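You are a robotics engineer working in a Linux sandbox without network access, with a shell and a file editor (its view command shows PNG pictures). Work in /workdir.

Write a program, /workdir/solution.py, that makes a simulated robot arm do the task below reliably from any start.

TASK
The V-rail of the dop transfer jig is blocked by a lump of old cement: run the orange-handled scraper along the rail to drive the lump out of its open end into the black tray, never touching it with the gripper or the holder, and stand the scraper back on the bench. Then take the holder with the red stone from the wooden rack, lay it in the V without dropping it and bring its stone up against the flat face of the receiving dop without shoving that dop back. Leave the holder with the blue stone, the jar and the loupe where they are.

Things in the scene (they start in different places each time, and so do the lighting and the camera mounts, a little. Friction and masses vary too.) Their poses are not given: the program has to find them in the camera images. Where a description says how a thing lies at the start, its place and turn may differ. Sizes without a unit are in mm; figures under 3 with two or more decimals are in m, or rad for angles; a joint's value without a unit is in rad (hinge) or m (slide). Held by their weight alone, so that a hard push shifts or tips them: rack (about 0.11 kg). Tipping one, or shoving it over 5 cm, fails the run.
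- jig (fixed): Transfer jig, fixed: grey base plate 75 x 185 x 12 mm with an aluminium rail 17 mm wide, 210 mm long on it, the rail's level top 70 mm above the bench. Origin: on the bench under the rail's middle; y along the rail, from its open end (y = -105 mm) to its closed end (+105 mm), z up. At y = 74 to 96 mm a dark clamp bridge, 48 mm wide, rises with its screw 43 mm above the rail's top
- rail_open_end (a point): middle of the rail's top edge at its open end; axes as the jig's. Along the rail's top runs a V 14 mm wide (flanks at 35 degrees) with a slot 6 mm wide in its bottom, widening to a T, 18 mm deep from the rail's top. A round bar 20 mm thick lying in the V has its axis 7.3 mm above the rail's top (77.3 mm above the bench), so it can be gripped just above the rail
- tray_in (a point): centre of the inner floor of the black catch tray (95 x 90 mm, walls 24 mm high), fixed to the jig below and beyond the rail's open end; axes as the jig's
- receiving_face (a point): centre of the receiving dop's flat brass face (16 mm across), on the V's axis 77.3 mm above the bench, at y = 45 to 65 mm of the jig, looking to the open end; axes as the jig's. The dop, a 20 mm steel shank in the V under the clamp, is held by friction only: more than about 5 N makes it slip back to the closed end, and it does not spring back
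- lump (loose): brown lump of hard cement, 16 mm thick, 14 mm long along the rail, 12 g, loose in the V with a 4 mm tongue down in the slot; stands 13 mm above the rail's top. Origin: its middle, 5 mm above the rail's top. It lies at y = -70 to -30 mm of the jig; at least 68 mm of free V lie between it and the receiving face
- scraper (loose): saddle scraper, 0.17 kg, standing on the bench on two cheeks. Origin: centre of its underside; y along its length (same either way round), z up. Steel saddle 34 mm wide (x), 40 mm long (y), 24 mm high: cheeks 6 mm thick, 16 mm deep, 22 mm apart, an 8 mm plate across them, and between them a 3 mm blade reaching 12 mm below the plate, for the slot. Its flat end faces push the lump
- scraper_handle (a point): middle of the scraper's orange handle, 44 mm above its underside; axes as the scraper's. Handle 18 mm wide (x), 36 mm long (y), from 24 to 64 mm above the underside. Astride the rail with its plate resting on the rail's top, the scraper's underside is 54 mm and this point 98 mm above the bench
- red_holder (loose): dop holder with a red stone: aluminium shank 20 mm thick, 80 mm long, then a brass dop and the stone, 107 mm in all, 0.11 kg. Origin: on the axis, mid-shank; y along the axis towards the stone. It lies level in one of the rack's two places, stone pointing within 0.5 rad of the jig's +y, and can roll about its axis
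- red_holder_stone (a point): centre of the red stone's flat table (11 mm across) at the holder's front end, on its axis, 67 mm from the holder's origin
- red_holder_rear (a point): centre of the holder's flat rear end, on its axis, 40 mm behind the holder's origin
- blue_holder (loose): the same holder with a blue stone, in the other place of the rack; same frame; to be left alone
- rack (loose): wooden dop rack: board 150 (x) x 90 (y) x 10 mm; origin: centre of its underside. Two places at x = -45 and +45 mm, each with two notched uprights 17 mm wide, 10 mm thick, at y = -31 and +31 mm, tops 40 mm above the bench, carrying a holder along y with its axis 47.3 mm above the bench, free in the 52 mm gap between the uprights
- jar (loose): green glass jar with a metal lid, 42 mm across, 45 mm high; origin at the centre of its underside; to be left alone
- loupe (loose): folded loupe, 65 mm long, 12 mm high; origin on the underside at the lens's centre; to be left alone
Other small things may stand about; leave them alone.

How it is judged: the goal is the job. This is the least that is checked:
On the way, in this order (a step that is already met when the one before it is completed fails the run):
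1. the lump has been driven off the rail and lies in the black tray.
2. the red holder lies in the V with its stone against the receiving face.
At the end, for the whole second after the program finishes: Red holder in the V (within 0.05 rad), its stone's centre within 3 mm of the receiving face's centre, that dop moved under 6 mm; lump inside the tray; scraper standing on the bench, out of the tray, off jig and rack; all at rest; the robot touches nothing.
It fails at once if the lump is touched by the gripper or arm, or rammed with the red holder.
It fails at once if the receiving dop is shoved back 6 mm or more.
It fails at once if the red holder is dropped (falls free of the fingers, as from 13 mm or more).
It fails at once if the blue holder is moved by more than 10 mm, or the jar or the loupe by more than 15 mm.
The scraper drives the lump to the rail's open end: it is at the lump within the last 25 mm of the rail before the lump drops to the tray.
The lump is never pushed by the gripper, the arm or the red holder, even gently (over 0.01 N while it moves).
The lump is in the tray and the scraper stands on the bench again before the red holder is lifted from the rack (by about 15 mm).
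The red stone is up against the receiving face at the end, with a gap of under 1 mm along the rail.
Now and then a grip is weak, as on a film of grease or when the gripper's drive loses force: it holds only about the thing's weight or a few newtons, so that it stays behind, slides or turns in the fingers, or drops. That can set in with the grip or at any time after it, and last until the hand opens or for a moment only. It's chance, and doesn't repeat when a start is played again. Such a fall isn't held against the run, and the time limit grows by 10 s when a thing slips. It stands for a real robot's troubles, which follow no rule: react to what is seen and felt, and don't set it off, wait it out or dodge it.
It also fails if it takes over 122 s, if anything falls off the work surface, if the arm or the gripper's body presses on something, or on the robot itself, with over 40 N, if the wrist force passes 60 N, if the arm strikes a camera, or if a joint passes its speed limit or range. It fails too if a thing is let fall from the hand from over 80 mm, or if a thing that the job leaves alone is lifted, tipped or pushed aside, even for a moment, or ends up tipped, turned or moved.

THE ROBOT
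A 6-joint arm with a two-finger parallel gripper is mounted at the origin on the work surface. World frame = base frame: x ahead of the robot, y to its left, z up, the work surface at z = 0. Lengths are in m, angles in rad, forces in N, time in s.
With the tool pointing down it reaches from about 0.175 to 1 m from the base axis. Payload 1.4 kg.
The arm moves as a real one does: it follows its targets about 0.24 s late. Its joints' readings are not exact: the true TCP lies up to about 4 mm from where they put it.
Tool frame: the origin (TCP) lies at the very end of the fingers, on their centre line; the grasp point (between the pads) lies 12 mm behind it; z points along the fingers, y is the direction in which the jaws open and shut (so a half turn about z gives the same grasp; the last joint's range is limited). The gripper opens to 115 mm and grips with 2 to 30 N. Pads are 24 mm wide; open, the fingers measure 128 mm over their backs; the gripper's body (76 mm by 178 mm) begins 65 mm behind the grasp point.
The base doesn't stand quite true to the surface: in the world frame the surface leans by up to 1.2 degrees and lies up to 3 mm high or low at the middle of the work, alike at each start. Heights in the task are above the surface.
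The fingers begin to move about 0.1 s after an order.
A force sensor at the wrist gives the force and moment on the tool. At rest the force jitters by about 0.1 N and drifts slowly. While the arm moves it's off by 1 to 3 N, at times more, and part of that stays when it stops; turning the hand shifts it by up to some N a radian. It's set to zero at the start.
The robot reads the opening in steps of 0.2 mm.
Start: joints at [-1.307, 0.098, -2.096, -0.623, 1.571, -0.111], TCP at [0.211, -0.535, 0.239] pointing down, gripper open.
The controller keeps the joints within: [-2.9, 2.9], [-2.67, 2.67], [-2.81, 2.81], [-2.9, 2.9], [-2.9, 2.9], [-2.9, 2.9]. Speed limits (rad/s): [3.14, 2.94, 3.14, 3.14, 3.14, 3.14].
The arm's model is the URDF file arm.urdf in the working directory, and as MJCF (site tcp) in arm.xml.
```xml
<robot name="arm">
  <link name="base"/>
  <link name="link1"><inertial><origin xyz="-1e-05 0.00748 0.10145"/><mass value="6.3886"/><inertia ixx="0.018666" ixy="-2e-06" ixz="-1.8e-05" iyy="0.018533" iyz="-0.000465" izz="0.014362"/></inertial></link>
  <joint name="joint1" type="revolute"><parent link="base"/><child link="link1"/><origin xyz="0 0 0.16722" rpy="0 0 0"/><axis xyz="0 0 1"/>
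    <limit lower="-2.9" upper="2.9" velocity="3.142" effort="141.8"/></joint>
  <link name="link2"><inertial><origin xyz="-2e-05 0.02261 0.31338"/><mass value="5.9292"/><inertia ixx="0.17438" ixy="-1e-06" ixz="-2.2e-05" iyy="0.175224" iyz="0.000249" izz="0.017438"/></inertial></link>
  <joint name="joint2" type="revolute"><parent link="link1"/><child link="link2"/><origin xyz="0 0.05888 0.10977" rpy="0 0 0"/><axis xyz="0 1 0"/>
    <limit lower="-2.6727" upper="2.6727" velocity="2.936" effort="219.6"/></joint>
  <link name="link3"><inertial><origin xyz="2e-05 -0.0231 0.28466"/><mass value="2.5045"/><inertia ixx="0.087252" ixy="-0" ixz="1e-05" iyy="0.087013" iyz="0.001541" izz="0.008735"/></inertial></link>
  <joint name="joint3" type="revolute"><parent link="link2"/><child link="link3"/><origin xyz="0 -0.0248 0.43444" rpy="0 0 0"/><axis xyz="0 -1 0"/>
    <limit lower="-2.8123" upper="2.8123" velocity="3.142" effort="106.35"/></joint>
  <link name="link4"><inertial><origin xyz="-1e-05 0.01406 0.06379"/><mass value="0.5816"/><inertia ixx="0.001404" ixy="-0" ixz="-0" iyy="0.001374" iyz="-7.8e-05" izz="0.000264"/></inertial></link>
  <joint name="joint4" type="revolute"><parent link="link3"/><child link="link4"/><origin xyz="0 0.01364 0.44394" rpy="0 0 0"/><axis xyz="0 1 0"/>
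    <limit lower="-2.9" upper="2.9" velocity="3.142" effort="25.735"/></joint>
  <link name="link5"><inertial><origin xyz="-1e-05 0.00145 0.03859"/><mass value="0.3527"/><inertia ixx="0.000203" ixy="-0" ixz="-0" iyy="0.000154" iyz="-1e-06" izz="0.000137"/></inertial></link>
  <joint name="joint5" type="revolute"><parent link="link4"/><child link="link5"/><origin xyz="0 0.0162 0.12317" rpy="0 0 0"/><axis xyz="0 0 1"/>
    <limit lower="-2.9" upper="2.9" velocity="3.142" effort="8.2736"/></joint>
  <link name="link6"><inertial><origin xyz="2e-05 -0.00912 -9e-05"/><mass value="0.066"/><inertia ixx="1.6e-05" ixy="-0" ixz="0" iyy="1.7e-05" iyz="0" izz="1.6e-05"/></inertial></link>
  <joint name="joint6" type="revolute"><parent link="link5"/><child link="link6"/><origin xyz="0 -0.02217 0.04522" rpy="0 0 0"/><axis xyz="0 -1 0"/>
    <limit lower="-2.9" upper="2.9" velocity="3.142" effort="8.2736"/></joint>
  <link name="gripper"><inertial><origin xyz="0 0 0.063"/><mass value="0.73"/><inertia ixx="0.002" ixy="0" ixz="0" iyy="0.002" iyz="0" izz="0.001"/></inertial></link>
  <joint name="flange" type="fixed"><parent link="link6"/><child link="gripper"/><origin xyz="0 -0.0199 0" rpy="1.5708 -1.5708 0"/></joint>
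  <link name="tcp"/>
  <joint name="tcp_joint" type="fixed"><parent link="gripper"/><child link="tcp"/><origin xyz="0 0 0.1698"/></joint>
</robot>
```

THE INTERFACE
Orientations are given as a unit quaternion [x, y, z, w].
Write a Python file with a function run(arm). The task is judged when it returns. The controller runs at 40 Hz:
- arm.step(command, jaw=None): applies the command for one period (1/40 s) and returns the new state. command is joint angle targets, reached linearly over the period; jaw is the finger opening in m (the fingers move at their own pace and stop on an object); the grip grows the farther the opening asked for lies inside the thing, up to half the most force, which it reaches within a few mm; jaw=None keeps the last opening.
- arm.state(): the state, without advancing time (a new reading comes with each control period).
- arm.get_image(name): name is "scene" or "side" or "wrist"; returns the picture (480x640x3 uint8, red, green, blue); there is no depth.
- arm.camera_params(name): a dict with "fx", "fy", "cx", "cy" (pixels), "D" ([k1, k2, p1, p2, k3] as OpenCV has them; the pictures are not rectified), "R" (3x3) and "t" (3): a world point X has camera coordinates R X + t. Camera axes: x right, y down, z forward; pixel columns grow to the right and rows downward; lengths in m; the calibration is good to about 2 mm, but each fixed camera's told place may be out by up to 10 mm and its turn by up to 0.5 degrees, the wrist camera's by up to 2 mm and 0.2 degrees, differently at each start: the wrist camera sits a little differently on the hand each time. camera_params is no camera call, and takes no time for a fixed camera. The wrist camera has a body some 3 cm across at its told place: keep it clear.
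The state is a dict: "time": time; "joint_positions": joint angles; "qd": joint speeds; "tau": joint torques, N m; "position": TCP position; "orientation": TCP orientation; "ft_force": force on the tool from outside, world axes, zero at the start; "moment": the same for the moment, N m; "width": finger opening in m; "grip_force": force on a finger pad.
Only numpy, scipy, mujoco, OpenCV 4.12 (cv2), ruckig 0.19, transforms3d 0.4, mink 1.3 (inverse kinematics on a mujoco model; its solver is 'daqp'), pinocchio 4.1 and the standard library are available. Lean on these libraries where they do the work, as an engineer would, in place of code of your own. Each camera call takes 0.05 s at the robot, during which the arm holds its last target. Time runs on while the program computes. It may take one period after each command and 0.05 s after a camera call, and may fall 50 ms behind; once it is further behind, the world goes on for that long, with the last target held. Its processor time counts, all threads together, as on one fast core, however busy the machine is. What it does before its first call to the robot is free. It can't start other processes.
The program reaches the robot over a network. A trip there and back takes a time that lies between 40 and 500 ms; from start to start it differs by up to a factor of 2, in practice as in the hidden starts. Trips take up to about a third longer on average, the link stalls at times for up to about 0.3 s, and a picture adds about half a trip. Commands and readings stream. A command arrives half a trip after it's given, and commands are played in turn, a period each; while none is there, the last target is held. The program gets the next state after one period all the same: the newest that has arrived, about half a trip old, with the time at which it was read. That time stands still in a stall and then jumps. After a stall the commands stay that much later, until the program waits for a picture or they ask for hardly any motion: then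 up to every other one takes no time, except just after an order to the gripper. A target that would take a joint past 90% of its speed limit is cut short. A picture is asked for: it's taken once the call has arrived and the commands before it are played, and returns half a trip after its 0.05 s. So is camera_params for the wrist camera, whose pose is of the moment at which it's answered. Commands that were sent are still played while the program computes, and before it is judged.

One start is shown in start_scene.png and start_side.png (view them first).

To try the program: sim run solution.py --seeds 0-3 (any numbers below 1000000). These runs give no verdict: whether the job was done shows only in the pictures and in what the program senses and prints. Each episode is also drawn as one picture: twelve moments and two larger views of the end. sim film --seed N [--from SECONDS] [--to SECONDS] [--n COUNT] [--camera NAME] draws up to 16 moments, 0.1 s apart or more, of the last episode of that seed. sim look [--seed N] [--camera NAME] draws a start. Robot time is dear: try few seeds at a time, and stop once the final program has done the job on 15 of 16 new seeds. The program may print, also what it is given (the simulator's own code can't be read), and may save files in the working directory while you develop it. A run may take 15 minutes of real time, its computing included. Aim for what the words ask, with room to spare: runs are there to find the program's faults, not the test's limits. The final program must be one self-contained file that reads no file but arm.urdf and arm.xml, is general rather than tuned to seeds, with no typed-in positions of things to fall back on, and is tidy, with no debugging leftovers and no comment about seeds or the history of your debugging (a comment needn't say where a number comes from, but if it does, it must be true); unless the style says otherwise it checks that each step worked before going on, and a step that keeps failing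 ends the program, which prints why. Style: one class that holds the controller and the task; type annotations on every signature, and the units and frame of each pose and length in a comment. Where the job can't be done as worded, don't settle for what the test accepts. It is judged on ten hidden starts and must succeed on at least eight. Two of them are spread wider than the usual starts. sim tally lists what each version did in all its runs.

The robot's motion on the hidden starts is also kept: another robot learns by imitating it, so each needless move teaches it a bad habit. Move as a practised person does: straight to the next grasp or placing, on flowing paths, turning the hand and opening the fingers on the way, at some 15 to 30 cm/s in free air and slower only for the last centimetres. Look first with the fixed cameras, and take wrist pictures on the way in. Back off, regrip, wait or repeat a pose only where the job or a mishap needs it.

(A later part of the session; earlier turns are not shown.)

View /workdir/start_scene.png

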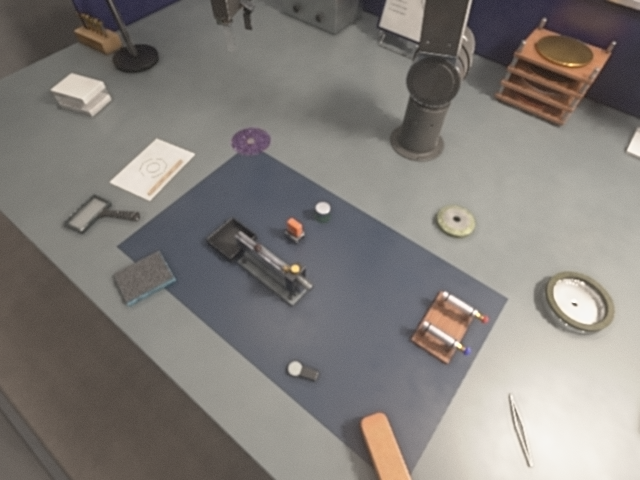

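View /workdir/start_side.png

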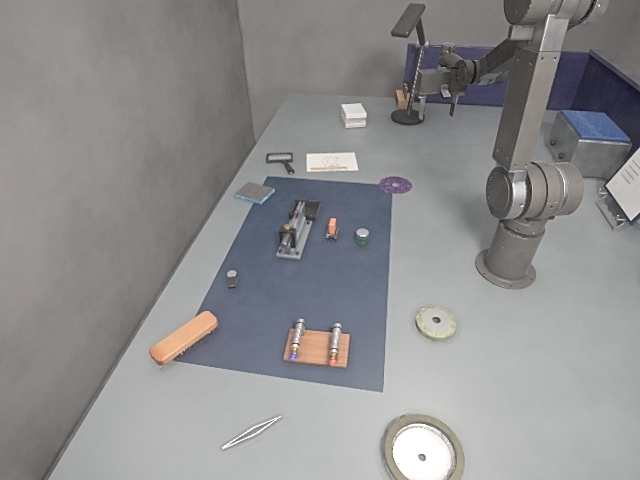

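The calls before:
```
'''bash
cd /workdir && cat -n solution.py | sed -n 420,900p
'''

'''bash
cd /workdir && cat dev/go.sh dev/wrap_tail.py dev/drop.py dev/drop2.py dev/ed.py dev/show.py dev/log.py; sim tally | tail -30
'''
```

```text
   420	    def see_fallen_scraper(self, view: View, guess: Array) -> Optional[Array]:
   421	        """Pose of the scraper near the pose guess, on any of its faces or leaning."""
   422	        _, labels, blobs, middles = cv2.connectedComponentsWithStats(np.uint8(view["patches"][ORANGE] > 0.25))
   423	        large = 1 + np.flatnonzero(blobs[1:, cv2.CC_STAT_AREA] > 800)
   424	        if not len(large):
   425	            return None
   426	        near = project(view["camera"], (guess @ at(z=44))[None, :3, 3])
   427	        blob = large[np.argmin(np.linalg.norm(middles[large] - near, axis=1))]
   428	        handle = np.float32(cv2.convexHull(cv2.findNonZero(np.uint8(labels == blob))))
   429	
   430	        def overlap(scraper: Array) -> float:
   431	            hull = cv2.convexHull(np.float32(project(view["camera"] @ scraper, SCRAPER[0][0])))
   432	            shared = cv2.intersectConvexConvex(hull, handle)[0]
   433	            return shared / (cv2.contourArea(hull) + cv2.contourArea(handle) - shared)
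   434	
   435	        rests = [((0, 0, 0), floor) for floor in (0, 12, 54)]  # lean (rotation vector), floor (mm)
   436	        rests += [(lean * axis, 1) for lean in np.radians((18, 36, 54, 72, 90)) for axis in np.eye(3)[:2]]
   437	        guesses = []
   438	        for (lean, floor), turn in itertools.product(rests, np.radians(range(0, 360, 12))):
   439	            posture = pose(rotvec=(0, 0, turn)) @ pose(rotvec=lean) @ at(z=-44)  # about the handle
   440	            height = floor * MM - carry(posture, box((-17, 17), (-20, 20), (0, 24)))[:, 2].min()
   441	            plane = (view["camera"] @ self.jig @ pose((0, 0, height)))[:, [0, 1, 3]]
   442	            x, y, scale = np.linalg.solve(plane, (*middles[blob], 1))
   443	            guesses.append(self.jig @ pose((x / scale, y / scale, height)) @ posture)
   444	        fits = [self.fit(view, SCRAPER_FALLEN, start, (3, 3, 3, 3, 3, 6)) for start in sorted(guesses, key=overlap)[-40:]]
   445	        found, support = max(fits, key=lambda fit: fit[1] + 2 * overlap(fit[0]))
   446	        return found if support > 0.4 else None
   447	
   448	    def see_fallen_holder(self, view: View, guess: Array) -> Optional[Array]:
   449	        """Pose of the red holder near the pose guess, at any height, level or sloping."""
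   450	        level = [self.search([view], HOLDER_CUES, self.level(guess, height), (36, 36), range(-15, 16, 5), 2)[0]
   451	                 for height in (10, 22, 35, 47.3, 62, 77.3)]
   452	        found, support = self.best_fit(view, HOLDER, level, (5, 5, 2, .5, .1, 5))
   453	        slopes = [pose(rotvec=(slope, 0, 0)) for slope in (-.5, -.25, .25, .5)]
   454	        sloping, better = self.best_fit(view, HOLDER, [a @ b for a in level for b in slopes], (5, 5, 8, 8, .1, 5))
   455	        if max(support, better) < 0.4:
   456	            return None
   457	        return sloping if better > support + 0.1 else found
   458	
   459	    def see_held(self, view: View, parts: Sequence[Part]) -> Array:
   460	        """Pose of the thing in the fingers. If it has slid or turned there, self.grip follows."""
   461	        held, support = self.fit(view, parts, self.tool() @ inverse(self.grip), (2, 3, 2, .3, .1, .3))
   462	        slips = [self.tool() @ pose((0, 0, slide * MM), (0, turn, 0)) @ inverse(self.grip)
   463	                 for slide, turn in ((0, 0), (8, 0), (16, 0), (0, .25), (0, -.25), (0, .5), (0, -.5))]
   464	        slipped, better = self.best_fit(view, parts, slips, (2, 6, 5, 8, .1, .3))
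   465	        if better > support + 0.12:
   466	            held, self.grip = slipped, inverse(slipped) @ self.tool()
   467	        return held
   468	
   469	    def see_face(self, view: View, colour: int) -> Array:
   470	        """Pose of the receiving face, with the jig's axes, from the dop's edge in a colour map."""
   471	        rough, score = self.search([view], DOP_CUES, self.jig @ at(y=56, z=77.3), (1, 15), [0], 0.5)
   472	        self.require(score > 0.3, "the receiving dop is not in the picture")
   473	        return self.fit(view, [(DOP_NECK, colour, 0), (DOP_HEAD, colour, 1)], rough, (1, 3, .1, .01, .01, .01))[0]
   474	
   475	    # ---- handling ----
   476	
   477	    @staticmethod
   478	    def require(condition: bool, trouble: str) -> None:
   479	        """End the program, for the reason given, unless the condition holds."""
   480	        if not condition:
   481	            raise RuntimeError(trouble)
   482	
   483	    def level(self, thing: Array, height: Optional[float] = None) -> Array:
   484	        """A pose turned parallel to the bench, at its own or the given height (mm) above it."""
   485	        x, y, z = between(self.jig, thing)
   486	        axes = self.jig[:3, :3].T @ thing[:3, :3]
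   487	        turn = np.arctan2(axes[1, 0] - axes[0, 1], axes[0, 0] + axes[1, 1])
   488	        return self.jig @ at(x, y, z if height is None else height) @ pose(rotvec=(0, 0, turn))
   489	
   490	    def hover(self, thing: Array, grip: Array, height: float) -> Array:
   491	        """Tool pose with the TCP at height (mm) above the bench, from which the wrist camera sees
   492	        a thing clear of the fingers; grip is the tool's usual pose in the thing's frame."""
   493	        return self.level(thing, height - grip[2, 3] / MM) @ grip @ at(x=-14)
   494	
   495	    def hand(self, opening: float) -> list[Array]:
   496	        """Boxes (m, tool frame) round the two fingers at an opening (m) and the gripper's body."""
   497	        gap = opening / MM / 2
   498	        return [box((-13, 13), (gap - 1, gap + 8), (-77, 0)), box((-13, 13), (-gap - 8, 1 - gap), (-77, 0)),
   499	                box((-38, 38), (-89, 89), (-100, -77))]
   500	
   501	    def fouls_jig(self, tool: Array, opening: float) -> bool:
   502	        """Whether the hand, at a tool pose and an opening (m), or its camera would hit the jig."""
   503	        shapes = self.hand(opening) + [carry(self.mount, box((-20, 20), (-20, 20), (-20, 20)))]
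   504	        points = np.vstack([list(itertools.product(*np.linspace(s.min(0), s.max(0), 14).T)) for s in shapes])
   505	        points = carry(inverse(self.jig) @ tool, points)
   506	        return any(np.all((points > s.min(0)) & (points < s.max(0)), axis=1).any() for s in JIG_SOLIDS)
   507	
   508	    def holding(self) -> bool:
   509	        """Whether the fingers' opening is that of the thing they were closed on."""
   510	        return abs(self.state["width"] - self.thickness) < 2.5 * MM
   511	
   512	    def close(self) -> bool:
   513	        """Close the fingers on the thing between them. True if the grip is firm."""
   514	        self.wait(0.15)
   515	        self.jaw = self.thickness - 8 * MM
   516	        self.wait(1.8, lambda: self.state["grip_force"] > FIRM or self.state["width"] < self.jaw + 4 * MM)
   517	        return self.holding() and self.state["grip_force"] > FIRM
   518	
   519	    def release(self) -> None:
   520	        """Open the fingers clear of the thing."""
   521	        self.jaw = self.thickness + 16 * MM
   522	        self.wait(0.3)
   523	
   524	    def grasp(self, thing: Array, grip: Array, thickness: float, speed: float) -> bool:
   525	        """Come down on a thing at the given pose, the last 35 mm at speed (m/s), and close on its
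   526	        thickness (m); grip is the tool's pose in its frame. True if it is held firmly."""
   527	        self.grip, self.thickness, self.jaw = grip, thickness, thickness + 16 * MM
   528	        target = thing @ grip
   529	        if not self.move([(target @ at(z=-35), FAST * 0.6), (target, speed)], self.force_over(8)):
   530	            self.move([(self.tool() @ at(z=-2), NEAR)])
   531	        if np.linalg.norm(between(target, self.goal)) < 6 and self.close():
   532	            return True
   533	        self.release()
   534	        return False
   535	
   536	    def convey(self, place: Array, height: float) -> bool:
   537	        """Lift the thing held and take it to a pose, the TCP crossing at world height (m) or more.
   538	
   539	        False if it slipped: it has then fallen, or has been put back because the grip went weak.
   540	        """
   541	        start = self.goal
   542	
   543	        def slipping() -> bool:
   544	            near = np.linalg.norm((self.tool() - start)[:2, 3]) < 15 * MM
   545	            return not self.holding() or (near and self.state["grip_force"] < FIRM)
   546	
   547	        if self.move([(at(z=12) @ start, NEAR / 2)] + self.over(place @ self.grip, height), slipping):
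   548	            return True
   549	        if self.holding():
   550	            self.move([(at(z=min((self.goal - start)[2, 3] / MM, 15)) @ start, NEAR), (start, NEAR / 2)])
   551	            self.wait(0.2)
   552	        return False
   553	
   554	    def lower(self, target: Array, doubt: float) -> bool:
   555	        """Lower the thing held until it is borne, near a tool pose whose height is known to within
   556	        doubt (mm). False if it met nothing."""
   557	        rest = self.state["ft_force"][2]
   558	        return not self.move([(at(z=7) @ target, NEAR), (at(z=doubt) @ target, SLOW * 0.7),
   559	                              (at(z=-doubt - 4) @ target, CREEP)], lambda: self.state["ft_force"][2] > rest + 2.5)
   560	
   561	    def look_for(self, thing: str, guess: Array) -> Array:
   562	        """Pose of the scraper or the holder after it fell near the pose guess."""
   563	        see, cues, grip, turns, lying = (
   564	            (self.see_fallen_scraper, SCRAPER_FAR, SCRAPER_GRIP, [0], -15) if thing == "scraper"
   565	            else (self.see_fallen_holder, HOLDER_CUES, HOLDER_GRIP, range(0, 360, 10), 25))
   566	        guess = self.level(guess, lying)
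   567	        for _ in range(TRIES):
   568	            self.move(self.over(self.hover(guess, grip, 200), 0.14))
   569	            rough, score = self.search([self.look()], cues, guess, (200, 200), turns, 3.5)
   570	            if score > 0.45:
   571	                self.move([(self.hover(rough @ at(y=15 if thing == "scraper" else -12), grip, 140), FAST)])
   572	                found = see(self.look(), rough)
   573	                if found is not None:
   574	                    return found
   575	            guess = self.survey([self.look("scene"), self.look("side")], thing, turns, lying)
   576	        raise RuntimeError(f"cannot find the {thing}")
   577	
   578	    def stand_up(self, scraper: Array) -> None:
   579	        """Stand the scraper, lying or leaning at the given pose, where it stood at the start.
   580	
   581	        The hand leans one way to take it and the other way to put it down.
   582	        """
   583	        across = np.argmin(abs(scraper[2, :2]))  # its more level axis, which the jaws close along
   584	        if np.cross((0, 0, 1), scraper[:3, 2]) @ scraper[:3, across] < 0:
   585	            scraper = scraper @ pose(rotvec=(0, 0, np.pi))
   586	        lean, thickness = np.arccos(scraper[2, 2]), (18 * MM, 36 * MM)[across]
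   587	        facing = pose(rotvec=(0, 0, np.pi / 2 * (1 + across)))
   588	        grips = [at(z=47) @ facing @ DOWN @ pose(rotvec=(0, -lean * share, 0)) @ at(z=6) for share in (.5, .75, 1)]
   589	        grips = [grip for grip in grips if not self.fouls_jig(scraper @ grip, thickness + 16 * MM)]
   590	        self.require(bool(grips), "the scraper lies where the hand cannot get at it")
   591	        self.jaw = thickness + 16 * MM
   592	        self.move([(scraper @ grips[0] @ at(z=-90), NEAR * 1.5)])
   593	        if not self.grasp(scraper, grips[0], thickness, SLOW / 2):
   594	            return
   595	        # The hand leans by 1 rad at most; what is left, the scraper's low saddle rights by itself.
   596	        left = max(np.arccos(-self.grip[2, 2]) - 1, 0)
   597	        place = self.home @ pose(rotvec=(0, 0, -np.pi / 2)) @ pose(rotvec=(0, -left, 0)) @ inverse(facing)
   598	        place = at(z=20 * np.sin(left)) @ place
   599	        if self.convey(at(z=25) @ place, 0.15):
   600	            self.lower(place @ self.grip, 4)
   601	            self.release()
   602	            self.move([(self.goal @ at(z=-70), NEAR)])
   603	
   604	    def pick(self, thing: str, guess: Array, fallen: bool) -> Array:
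   605	        """Find the scraper or the holder near the pose guess and grip it. Returns its pose."""
   606	        see, grip, thickness = ((self.see_scraper, SCRAPER_GRIP, 18 * MM) if thing == "scraper"
   607	                                else (self.see_holder, HOLDER_GRIP, 20 * MM))
   608	        for _ in range(TRIES):
   609	            self.jaw = OPEN
   610	            if fallen:
   611	                found = self.look_for(thing, guess)
   612	            else:
   613	                hover = self.hover(guess, grip, max(between(self.jig, guess @ grip)[2] + 55, 114))
   614	                far = np.linalg.norm((hover - self.goal)[:2, 3]) > 0.05
   615	                self.move(self.over(hover, 0.15 if far and self.thickness else 0))
   616	                found = see(self.look(), guess)
   617	            if found is None:
   618	                fallen = True
   619	            elif thing == "scraper" and found[2, 2] < np.cos(0.35):
   620	                self.stand_up(found)
   621	                guess, fallen = self.home, False
   622	            else:
   623	                if thing == "scraper" and (found @ grip)[:3, 0] @ self.goal[:3, 0] < 0:
   624	                    found = found @ pose(rotvec=(0, 0, np.pi))
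   625	                shallow = at(z=max(3.5 - between(self.jig, found @ grip)[2], 0)) @ grip  # off the bench
   626	                self.require(not fallen or not self.fouls_jig(found @ shallow, thickness + 16 * MM),
   627	                             f"the {thing} lies where the hand cannot get at it")
   628	                if self.grasp(found, shallow, thickness, SLOW / 2 if fallen else NEAR):
   629	                    return found
   630	                guess = found
   631	        raise RuntimeError(f"could not get hold of the {thing}")
   632	
   633	    def pick_again(self, thing: str, taken: Array) -> None:
   634	        """Open the hand and fetch a thing that slipped; taken is the pose it was last lifted from."""
   635	        self.release()
   636	        here = self.tool() @ inverse(self.grip)
   637	        stayed = np.linalg.norm(between(taken, here)[:2]) < 20
   638	        self.pick(thing, taken if stayed else here, not stayed)
   639	
   640	    # ---- task ----
   641	
   642	    def scrape(self) -> bool:
   643	        """Drive the lump off the rail with the scraper in hand. True if it lies in the tray."""
   644	        view = self.look()
   645	        if not self.holding():
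   646	            return False
   647	        held = self.see_held(view, SCRAPER)
   648	        if held[2, 2] < np.cos(0.3):
   649	            return False
   650	        # The fingers centre the handle: what is seen of it to one side is the camera mount's error.
   651	        aside = at(y=-between(self.tool(), held)[1])
   652	        self.mount = aside @ self.mount
   653	        view["camera"] = view["camera"] @ self.tool() @ inverse(self.tool() @ aside)
   654	        held = self.tool() @ aside @ inverse(self.tool()) @ held
   655	        grip = inverse(held) @ self.tool()
   656	
   657	        rough, _ = self.search([view], JIG_CLOSE, self.jig, (35, 35), range(-10, 11, 2), 1.5)
   658	        self.jig, support = self.fit(view, JIG, rough, (5, 5, 1.5, .7, .7, 3), [carry(held, SADDLE)])
   659	        self.require(support > 0.4, "the jig does not fit the wrist picture")
   660	        stroke = [(ENTRY, 90, NEAR), (ENTRY, 74, NEAR / 2), (ENTRY, 58, SLOW), (-72, 58, NEAR * 0.7),
   661	                  (-87, 58, SLOW)]  # the scraper's y and z (mm, jig's frame) and speed
   662	        if not self.move([(self.jig @ at(y=y, z=z) @ grip, speed) for y, z, speed in stroke],
   663	                         self.force_over(15)):
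   664	            self.move([(self.tool(), NEAR)])
   665	            return False
   666	
   667	        view = self.look()
   668	        held = self.see_held(view, SCRAPER)
   669	        shade = cv2.convexHull(project(view["camera"], carry(held, SADDLE)).astype(np.int32))
   670	        for colour in (RED, RUBY):
   671	            cv2.fillConvexPoly(view["patches"][colour], shade, 0)
   672	        _, score = self.search([view], LUMP_CUES, self.jig @ at(y=-135, z=12), (42, 40), [0], 1.5)
   673	        return between(self.jig, held)[1] < -80 and score > 0.33
   674	
   675	    def clear_rail(self, scraper: Array) -> None:
   676	        """Fetch the scraper from about the given pose, scrape, and stand it back where it was."""
   677	        self.home = scraper
   678	        self.home = self.pick("scraper", scraper, False)
   679	        cleared = False
   680	        for _ in range(TRIES):
   681	            taken, held = self.goal @ inverse(self.grip), True
   682	            if not cleared:
   683	                held = self.convey(self.jig @ at(y=ENTRY, z=105), 0.14)
   684	                cleared = held and self.scrape()
   685	                if held:
   686	                    taken = self.goal @ inverse(self.grip)
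   687	            if held and self.holding() and self.convey(self.home @ at(z=25), 0.135):
   688	                self.lower(self.home @ self.grip, 0.6)
   689	                self.release()
   690	                taken = self.home
   691	                scraper = self.see_scraper(self.look(), self.home) if cleared else None
   692	                if scraper is not None and np.linalg.norm(between(self.home, scraper)) < 15:
   693	                    return
   694	            self.pick_again("scraper", taken)
   695	        raise RuntimeError("could not stand the scraper back" if cleared else "the lump is not in the tray")
   696	
   697	    def lay_holder(self) -> bool:
   698	        """Lay the holder in hand in the V, close the gap and let go. True if it is seen seated."""
   699	        view = self.look()
   700	        if not self.holding():
   701	            return False
   702	        held = self.see_held(view, HOLDER)
   703	        grip = inverse(held) @ self.tool()
   704	        self.jig, _ = self.fit(view, JIG, self.jig, (3, 3, .1, .2, .2, .5), [carry(held, SHANK)])
   705	        face, gap = self.see_face(view, YELLOW), 2.5  # mm from the stone to the face
   706	        laid = face @ at(y=-67 - gap) @ grip
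   707	        if not self.lower(laid, 1.8):
   708	            return False
   709	        start = at(z=(self.tool() - laid)[2, 3] / MM + 0.8) @ laid  # the arm's load off the V
   710	        along = self.jig[:3, 1]
   711	        for _ in range(TRIES):
   712	            self.move([(start, SLOW)] + [(pose(along * (gap + y) * MM) @ start, speed)
   713	                                         for y, speed in ((-0.4, 4 * CREEP), (0.15, CREEP))])
   714	            self.wait(0.25)
   715	            self.release()
   716	            view = self.look()
   717	            face = self.see_face(view, BRASS)
   718	            rough, _ = self.search([view], HOLDER_CUES, face @ at(y=-77), (2, 14), [0], 1)
   719	            holder, support = self.fit(view, HOLDER, rough, (1, 3, 2, .1, .1, .3))
   720	            if support < 0.35:
   721	                return False
   722	            rim, _ = self.fit(view, CUP_RIM, face @ at(y=between(face, holder)[1]), (.01, 3, .01, .01, .01, .01))
   723	            gap = -67 - between(face, rim)[1]
   724	            print("gap", gap, between(self.jig, face), between(face, holder))
   725	            if gap < 0.65:
   726	                return True
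   727	            self.close()
   728	            start = self.goal
   729	        raise RuntimeError("the stone does not stay against the receiving face")
   730	
   731	    def seat_holder(self, holder: Array) -> None:
   732	        """Fetch the red holder from about the given pose and seat it in the V."""
   733	        holder = self.pick("holder", holder, False)
   734	        rise = between(self.jig, holder)[2] - 47.3
   735	        if abs(rise) < 6:  # the holder's rings tell the bench's height better than the jig's edges
   736	            self.jig = self.jig @ at(z=rise)
   737	        for _ in range(TRIES):
   738	            taken = self.goal @ inverse(self.grip)
   739	            if self.convey(self.jig @ at(y=-26, z=97), 0.135) and self.lay_holder():
   740	                self.move([(at(z=15) @ self.goal, NEAR), (at(z=80) @ self.goal, FAST)])
   741	                return
   742	            self.pick_again("holder", taken)
   743	        raise RuntimeError("could not seat the red holder")
   744	
   745	    def execute(self) -> None:
   746	        """The whole job."""
   747	        views = [self.look("scene"), self.look("side")]
   748	        self.jig, _ = self.search(views, JIG_FAR, at(x=550, z=BENCH), (300, 300), range(-60, 61, 8), 5, 6)
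   749	        self.jig, score = self.search(views, JIG_FAR, self.jig, (20, 20), range(-8, 9, 2), 3, 6)
   750	        self.require(score > 0.3, "the fixed cameras do not show the jig")
   751	        scraper = self.survey(views, "scraper", [0], 0)
   752	        holder = self.survey(views, "holder", range(-36, 37, 9), 47.3)
   753	        self.clear_rail(scraper)
   754	        self.seat_holder(holder)
   755	
   756	
   757	def run(arm: Any) -> None:
   758	    """Do the job, or print why it could not be done."""
   759	    try:
   760	        DopTransfer(arm).execute()
   761	    except RuntimeError as trouble:
   762	        print(f"Stopped: {trouble}")
```

```text
cd /workdir; cat solution.py dev/wrap_tail.py $2 > dev/rec.py; sim run dev/rec.py --seeds $1


# ---------- dev recording ----------
import pickle, os, traceback
_Base = DopTransfer
def _sh(T): return np.round(np.r_[T[:3,3]*1e3,np.degrees(Rotation.from_matrix(T[:3,:3]).as_euler('ZYX'))],1).tolist()
class Rec(_Base):
    Q=False
    def best_fit(self,*a):
        n=len(self.FITS);self.Q=True;r=super().best_fit(*a);self.Q=False
        if len(a[2])!=7:self.FITS[n:]=[f for f in self.FITS[n:] if f[5][0] is r[0]]
        if a[3]!=(2, 6, 5, 8, .1, .3):print("  best_fit",_sh(r[0]),round(r[1],2))
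        return r
    LOG=[];PICS=[];FITS=[]
    def step(self,tool=None):
        super().step(tool);self.LOG.append((self.goal,self.jaw,self.state))
    def develop(self,image,params,world):
        v=_Base.develop(image,params,world);v['n']=len(self.PICS);self.PICS.append((image,params,world,self.state,len(self.LOG)));return v
    def search(self,views,cues,*a,**k):
        r=_Base.search(views,cues,*a,**k);nm=[n for n,c in globals().items() if c is cues]
        if VERB and (r[1]<.6 or 'LUMP' in str(nm)):print(f"  t={self.state['time']:.1f} search",nm,_sh(r[0]),round(r[1],2))
        return r
    def fit(self,view,parts,guess,spread,hidden=()):
        r=super().fit(view,parts,guess,spread,hidden);nm=[n for n,c in globals().items() if c is parts]
        if VERB and not self.Q:print(f"  t={self.state['time']:.1f} fit",nm,_sh(r[0]),'d',_sh(np.linalg.inv(guess)@r[0]),round(r[1],2))
        self.FITS.append((view['n'],nm[0] if nm else None,guess,spread,hidden,r));return r
    def see_held(self,view,parts):
        n=len(self.FITS);g=self.grip;r=super().see_held(view,parts);print('  held',_sh(g@np.linalg.inv(self.tool())@r),[round(f[5][1],2) for f in self.FITS[n:]],'SLID' if g is not self.grip else '')
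        self.FITS[n:]=[f for f in self.FITS[n:] if f[5][0] is r];return r
    def lower(self,t,d):
        r=super().lower(t,d);print(f"  t={self.state['time']:.1f} lower",r,'above predicted',round((self.tool()-t)[2,3]*1e3,2));return r
    def see_fallen_scraper(self,*a):
        n=len(self.FITS);self.Q=True;r=super().see_fallen_scraper(*a);self.Q=False;self.FITS[n:]=[f for f in self.FITS[n:] if f[5][0] is r]
        print('  fallen scraper',None if r is None else (_sh(r),self.FITS[-1][5][1]));return r
    def release(self):
        print(f"  t={self.state['time']:.1f} release F",np.round(self.state['ft_force'],1));super().release()
    def convey(self,*a):
        r=super().convey(*a)
        if not r:print(f"  t={self.state['time']:.1f} SLIP in convey",self.state['width'],self.state['grip_force'])
        return r
    def grasp(self,*a):
        r=super().grasp(*a)
        if not r:print(f"  t={self.state['time']:.1f} BAD grasp",self.state['width'],self.state['grip_force'])
        return r
VERB=True
_run=run
def run(arm):
    global DopTransfer
    Rec.LOG=[];Rec.PICS=[];Rec.FITS=[]
    DopTransfer=Rec
    try:_run(arm)
    except Exception:print(traceback.format_exc())
    k=f"{abs(int(arm.camera_params('scene')['t'][0]*1e7))%100000:05d}";print('key',k)
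    pickle.dump((Rec.LOG,Rec.PICS,Rec.FITS),open(f'/workdir/runs/{k}.pkl','wb'))
# test only: let the scraper go once on the way to the jig
_step=Rec.step;_ST={}
def _s(self,tool=None):
    if abs(self.thickness-.018)<1e-6 and self.state['grip_force']>8 and not hasattr(self,'dropped'):
        self.p0=getattr(self,'p0',self.goal[:3,3].copy())
        want=30+abs(int(self.mount[0,3]*1e7))%150
        if np.linalg.norm((self.goal[:3,3]-self.p0)[:2])>want*1e-3:
            self.dropped=8;self.j0=self.jaw;print('INJECT',want,self.state['time'])
    if getattr(self,'dropped',0)>0:
        self.dropped-=1;self.jaw=.021 if self.dropped else self.j0
    _step(self,tool)
Rec.step=_s
# test only: let the holder go once on the way to the jig
_step=Rec.step
def _s(self,tool=None):
    if abs(self.thickness-.020)<1e-6 and self.state['grip_force']>8 and not hasattr(self,'dropped'):
        self.p0=getattr(self,'p0',self.goal[:3,3].copy())
        want=25+abs(int(self.mount[0,3]*1e7))%170
        if np.linalg.norm((self.goal[:3,3]-self.p0))>want*1e-3:
            self.dropped=8;self.j0=self.jaw;print('INJECT',want,self.state['time'])
    if getattr(self,'dropped',0)>0:
        self.dropped-=1;self.jaw=.022 if self.dropped else self.j0
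    _step(self,tool)
Rec.step=_s
s=open('/workdir/solution.py').read()
def rep(a,b):
    global s
    assert a in s,a
    s=s.replace(a,b)
def cut(a,b,new):
    global s
    i=s.index(a);j=s.index(b,i);s=s[:i]+new+s[j:]
def save():open('/workdir/solution.py','w').write(s)
import sys,pickle;sys.path.insert(0,'/workdir')
import solution as S,numpy as np,cv2
def ctl(state):
    c=S.DopTransfer.__new__(S.DopTransfer);c.model=S.mujoco.MjModel.from_xml_path('arm.xml');c.data=S.mujoco.MjData(c.model);c.state=state;return c
def pics(k):
    L,P,F=pickle.load(open(f'runs/{k}.pkl','rb'));out=[]
    for n,(im,par,w,st,_) in enumerate(P):
        if par['fx']<450:continue
        K=np.array([[par['fx'],0,par['cx']],[0,par['fy'],par['cy']],[0,0,1]]);o=cv2.resize(cv2.undistort(im,K,par['D']),None,fx=1.5,fy=1.5,interpolation=cv2.INTER_CUBIC)
        v=S.DopTransfer.develop(im,par,w);c=ctl(st)
        for m,nm,g,sp,h,r in F:
            if m!=n or nm is None:continue
            e=c.match_edges(v,getattr(S,nm),r[0],h,2.5);uv=S.project(v['camera']@r[0],e[:,:3]);ok=(abs((uv*e[:,3:5]).sum(1)-e[:,5])<1.5)&(e[:,6]>.3)
            for u,b in list(zip(uv,ok))[::2]:cv2.circle(o,tuple(np.round((u*1.5+.25)*8).astype(int)),5,(0,255,0) if b else (255,0,255),-1,cv2.LINE_AA,3)
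        cv2.putText(o,f"{k} #{n} t={st['time']:.1f}",(250,20),0,.6,(255,255,0));out.append(o[:600,220:720])
    return out
if __name__=='__main__':
    out=sum((pics(k) for k in sys.argv[1:]),[]);out+=[out[0]*0]*(-len(out)%4)
    cv2.imwrite('pics/m.png',np.vstack([np.hstack(out[i:i+4]) for i in range(0,len(out),4)])[...,::-1])
import sys,pickle,numpy as np
np.set_printoptions(precision=2,suppress=True,linewidth=170,floatmode='fixed')
L,P,F=pickle.load(open(f'runs/{sys.argv[1]}.pkl','rb'));a,b=float(sys.argv[2]),float(sys.argv[3])
for g,j,s in L[::int(sys.argv[4])]:
    if a<=s['time']<=b:print(f"{s['time']:.2f}",g[:3,3]*1e3,s['position']*1e3,'F',s['ft_force'],'M',s['moment']*1e2,f"jaw {j*1e3:.1f} w {s['width']*1e3:.1f} g {s['grip_force']:.1f}")
version 1, dev/grab.py: 1 runs, on seeds 0; peak wrist force 0 N, highest fall 0 mm, largest shift of a thing to be left alone 0 mm
version 2, dev/survey.py: 1 runs, on seeds 0; peak wrist force 1 N, highest fall 0 mm, largest shift of a thing to be left alone 0 mm
version 3, dev/grab.py: 10 runs, on seeds 1-10; peak wrist force 0 N, highest fall 0 mm, largest shift of a thing to be left alone 0 mm
version 4, dev/grab.py: 12 runs, on seeds 1,3-5,7,11,15-17,20-22; peak wrist force 0 N, highest fall 0 mm, largest shift of a thing to be left alone 0 mm
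version 5, dev/rec.py: 1 runs, on seeds 0; peak wrist force 35 N, highest fall 37 mm, largest shift of a thing to be left alone 1 mm
version 6, dev/rec.py: 1 runs, on seeds 0; peak wrist force 26 N, highest fall 33 mm, largest shift of a thing to be left alone 0 mm
version 7, dev/rec.py: 3 runs, on seeds 0-2; peak wrist force 40 N, highest fall 41 mm, largest shift of a thing to be left alone 3 mm
version 8, dev/rec.py: 4 runs, on seeds 1-4; peak wrist force 18 N, highest fall 38 mm, largest shift of a thing to be left alone 1 mm
version 9, dev/rec.py: 3 runs, on seeds 1,3-4; peak wrist force 11 N, highest fall 0 mm, largest shift of a thing to be left alone 0 mm
version 10, dev/rec.py: 3 runs, on seeds 5-7; peak wrist force 30 N, highest fall 65 mm, largest shift of a thing to be left alone 1 mm
version 11, dev/rec.py: 3 runs, on seeds 5-7; peak wrist force 36 N, highest fall 68 mm, largest shift of a thing to be left alone 1 mm
version 12, dev/rec.py: 3 runs, on seeds 8-10; peak wrist force 60 N, highest fall 37 mm, largest shift of a thing to be left alone 12 mm
The program as it stands hasn't run.
```

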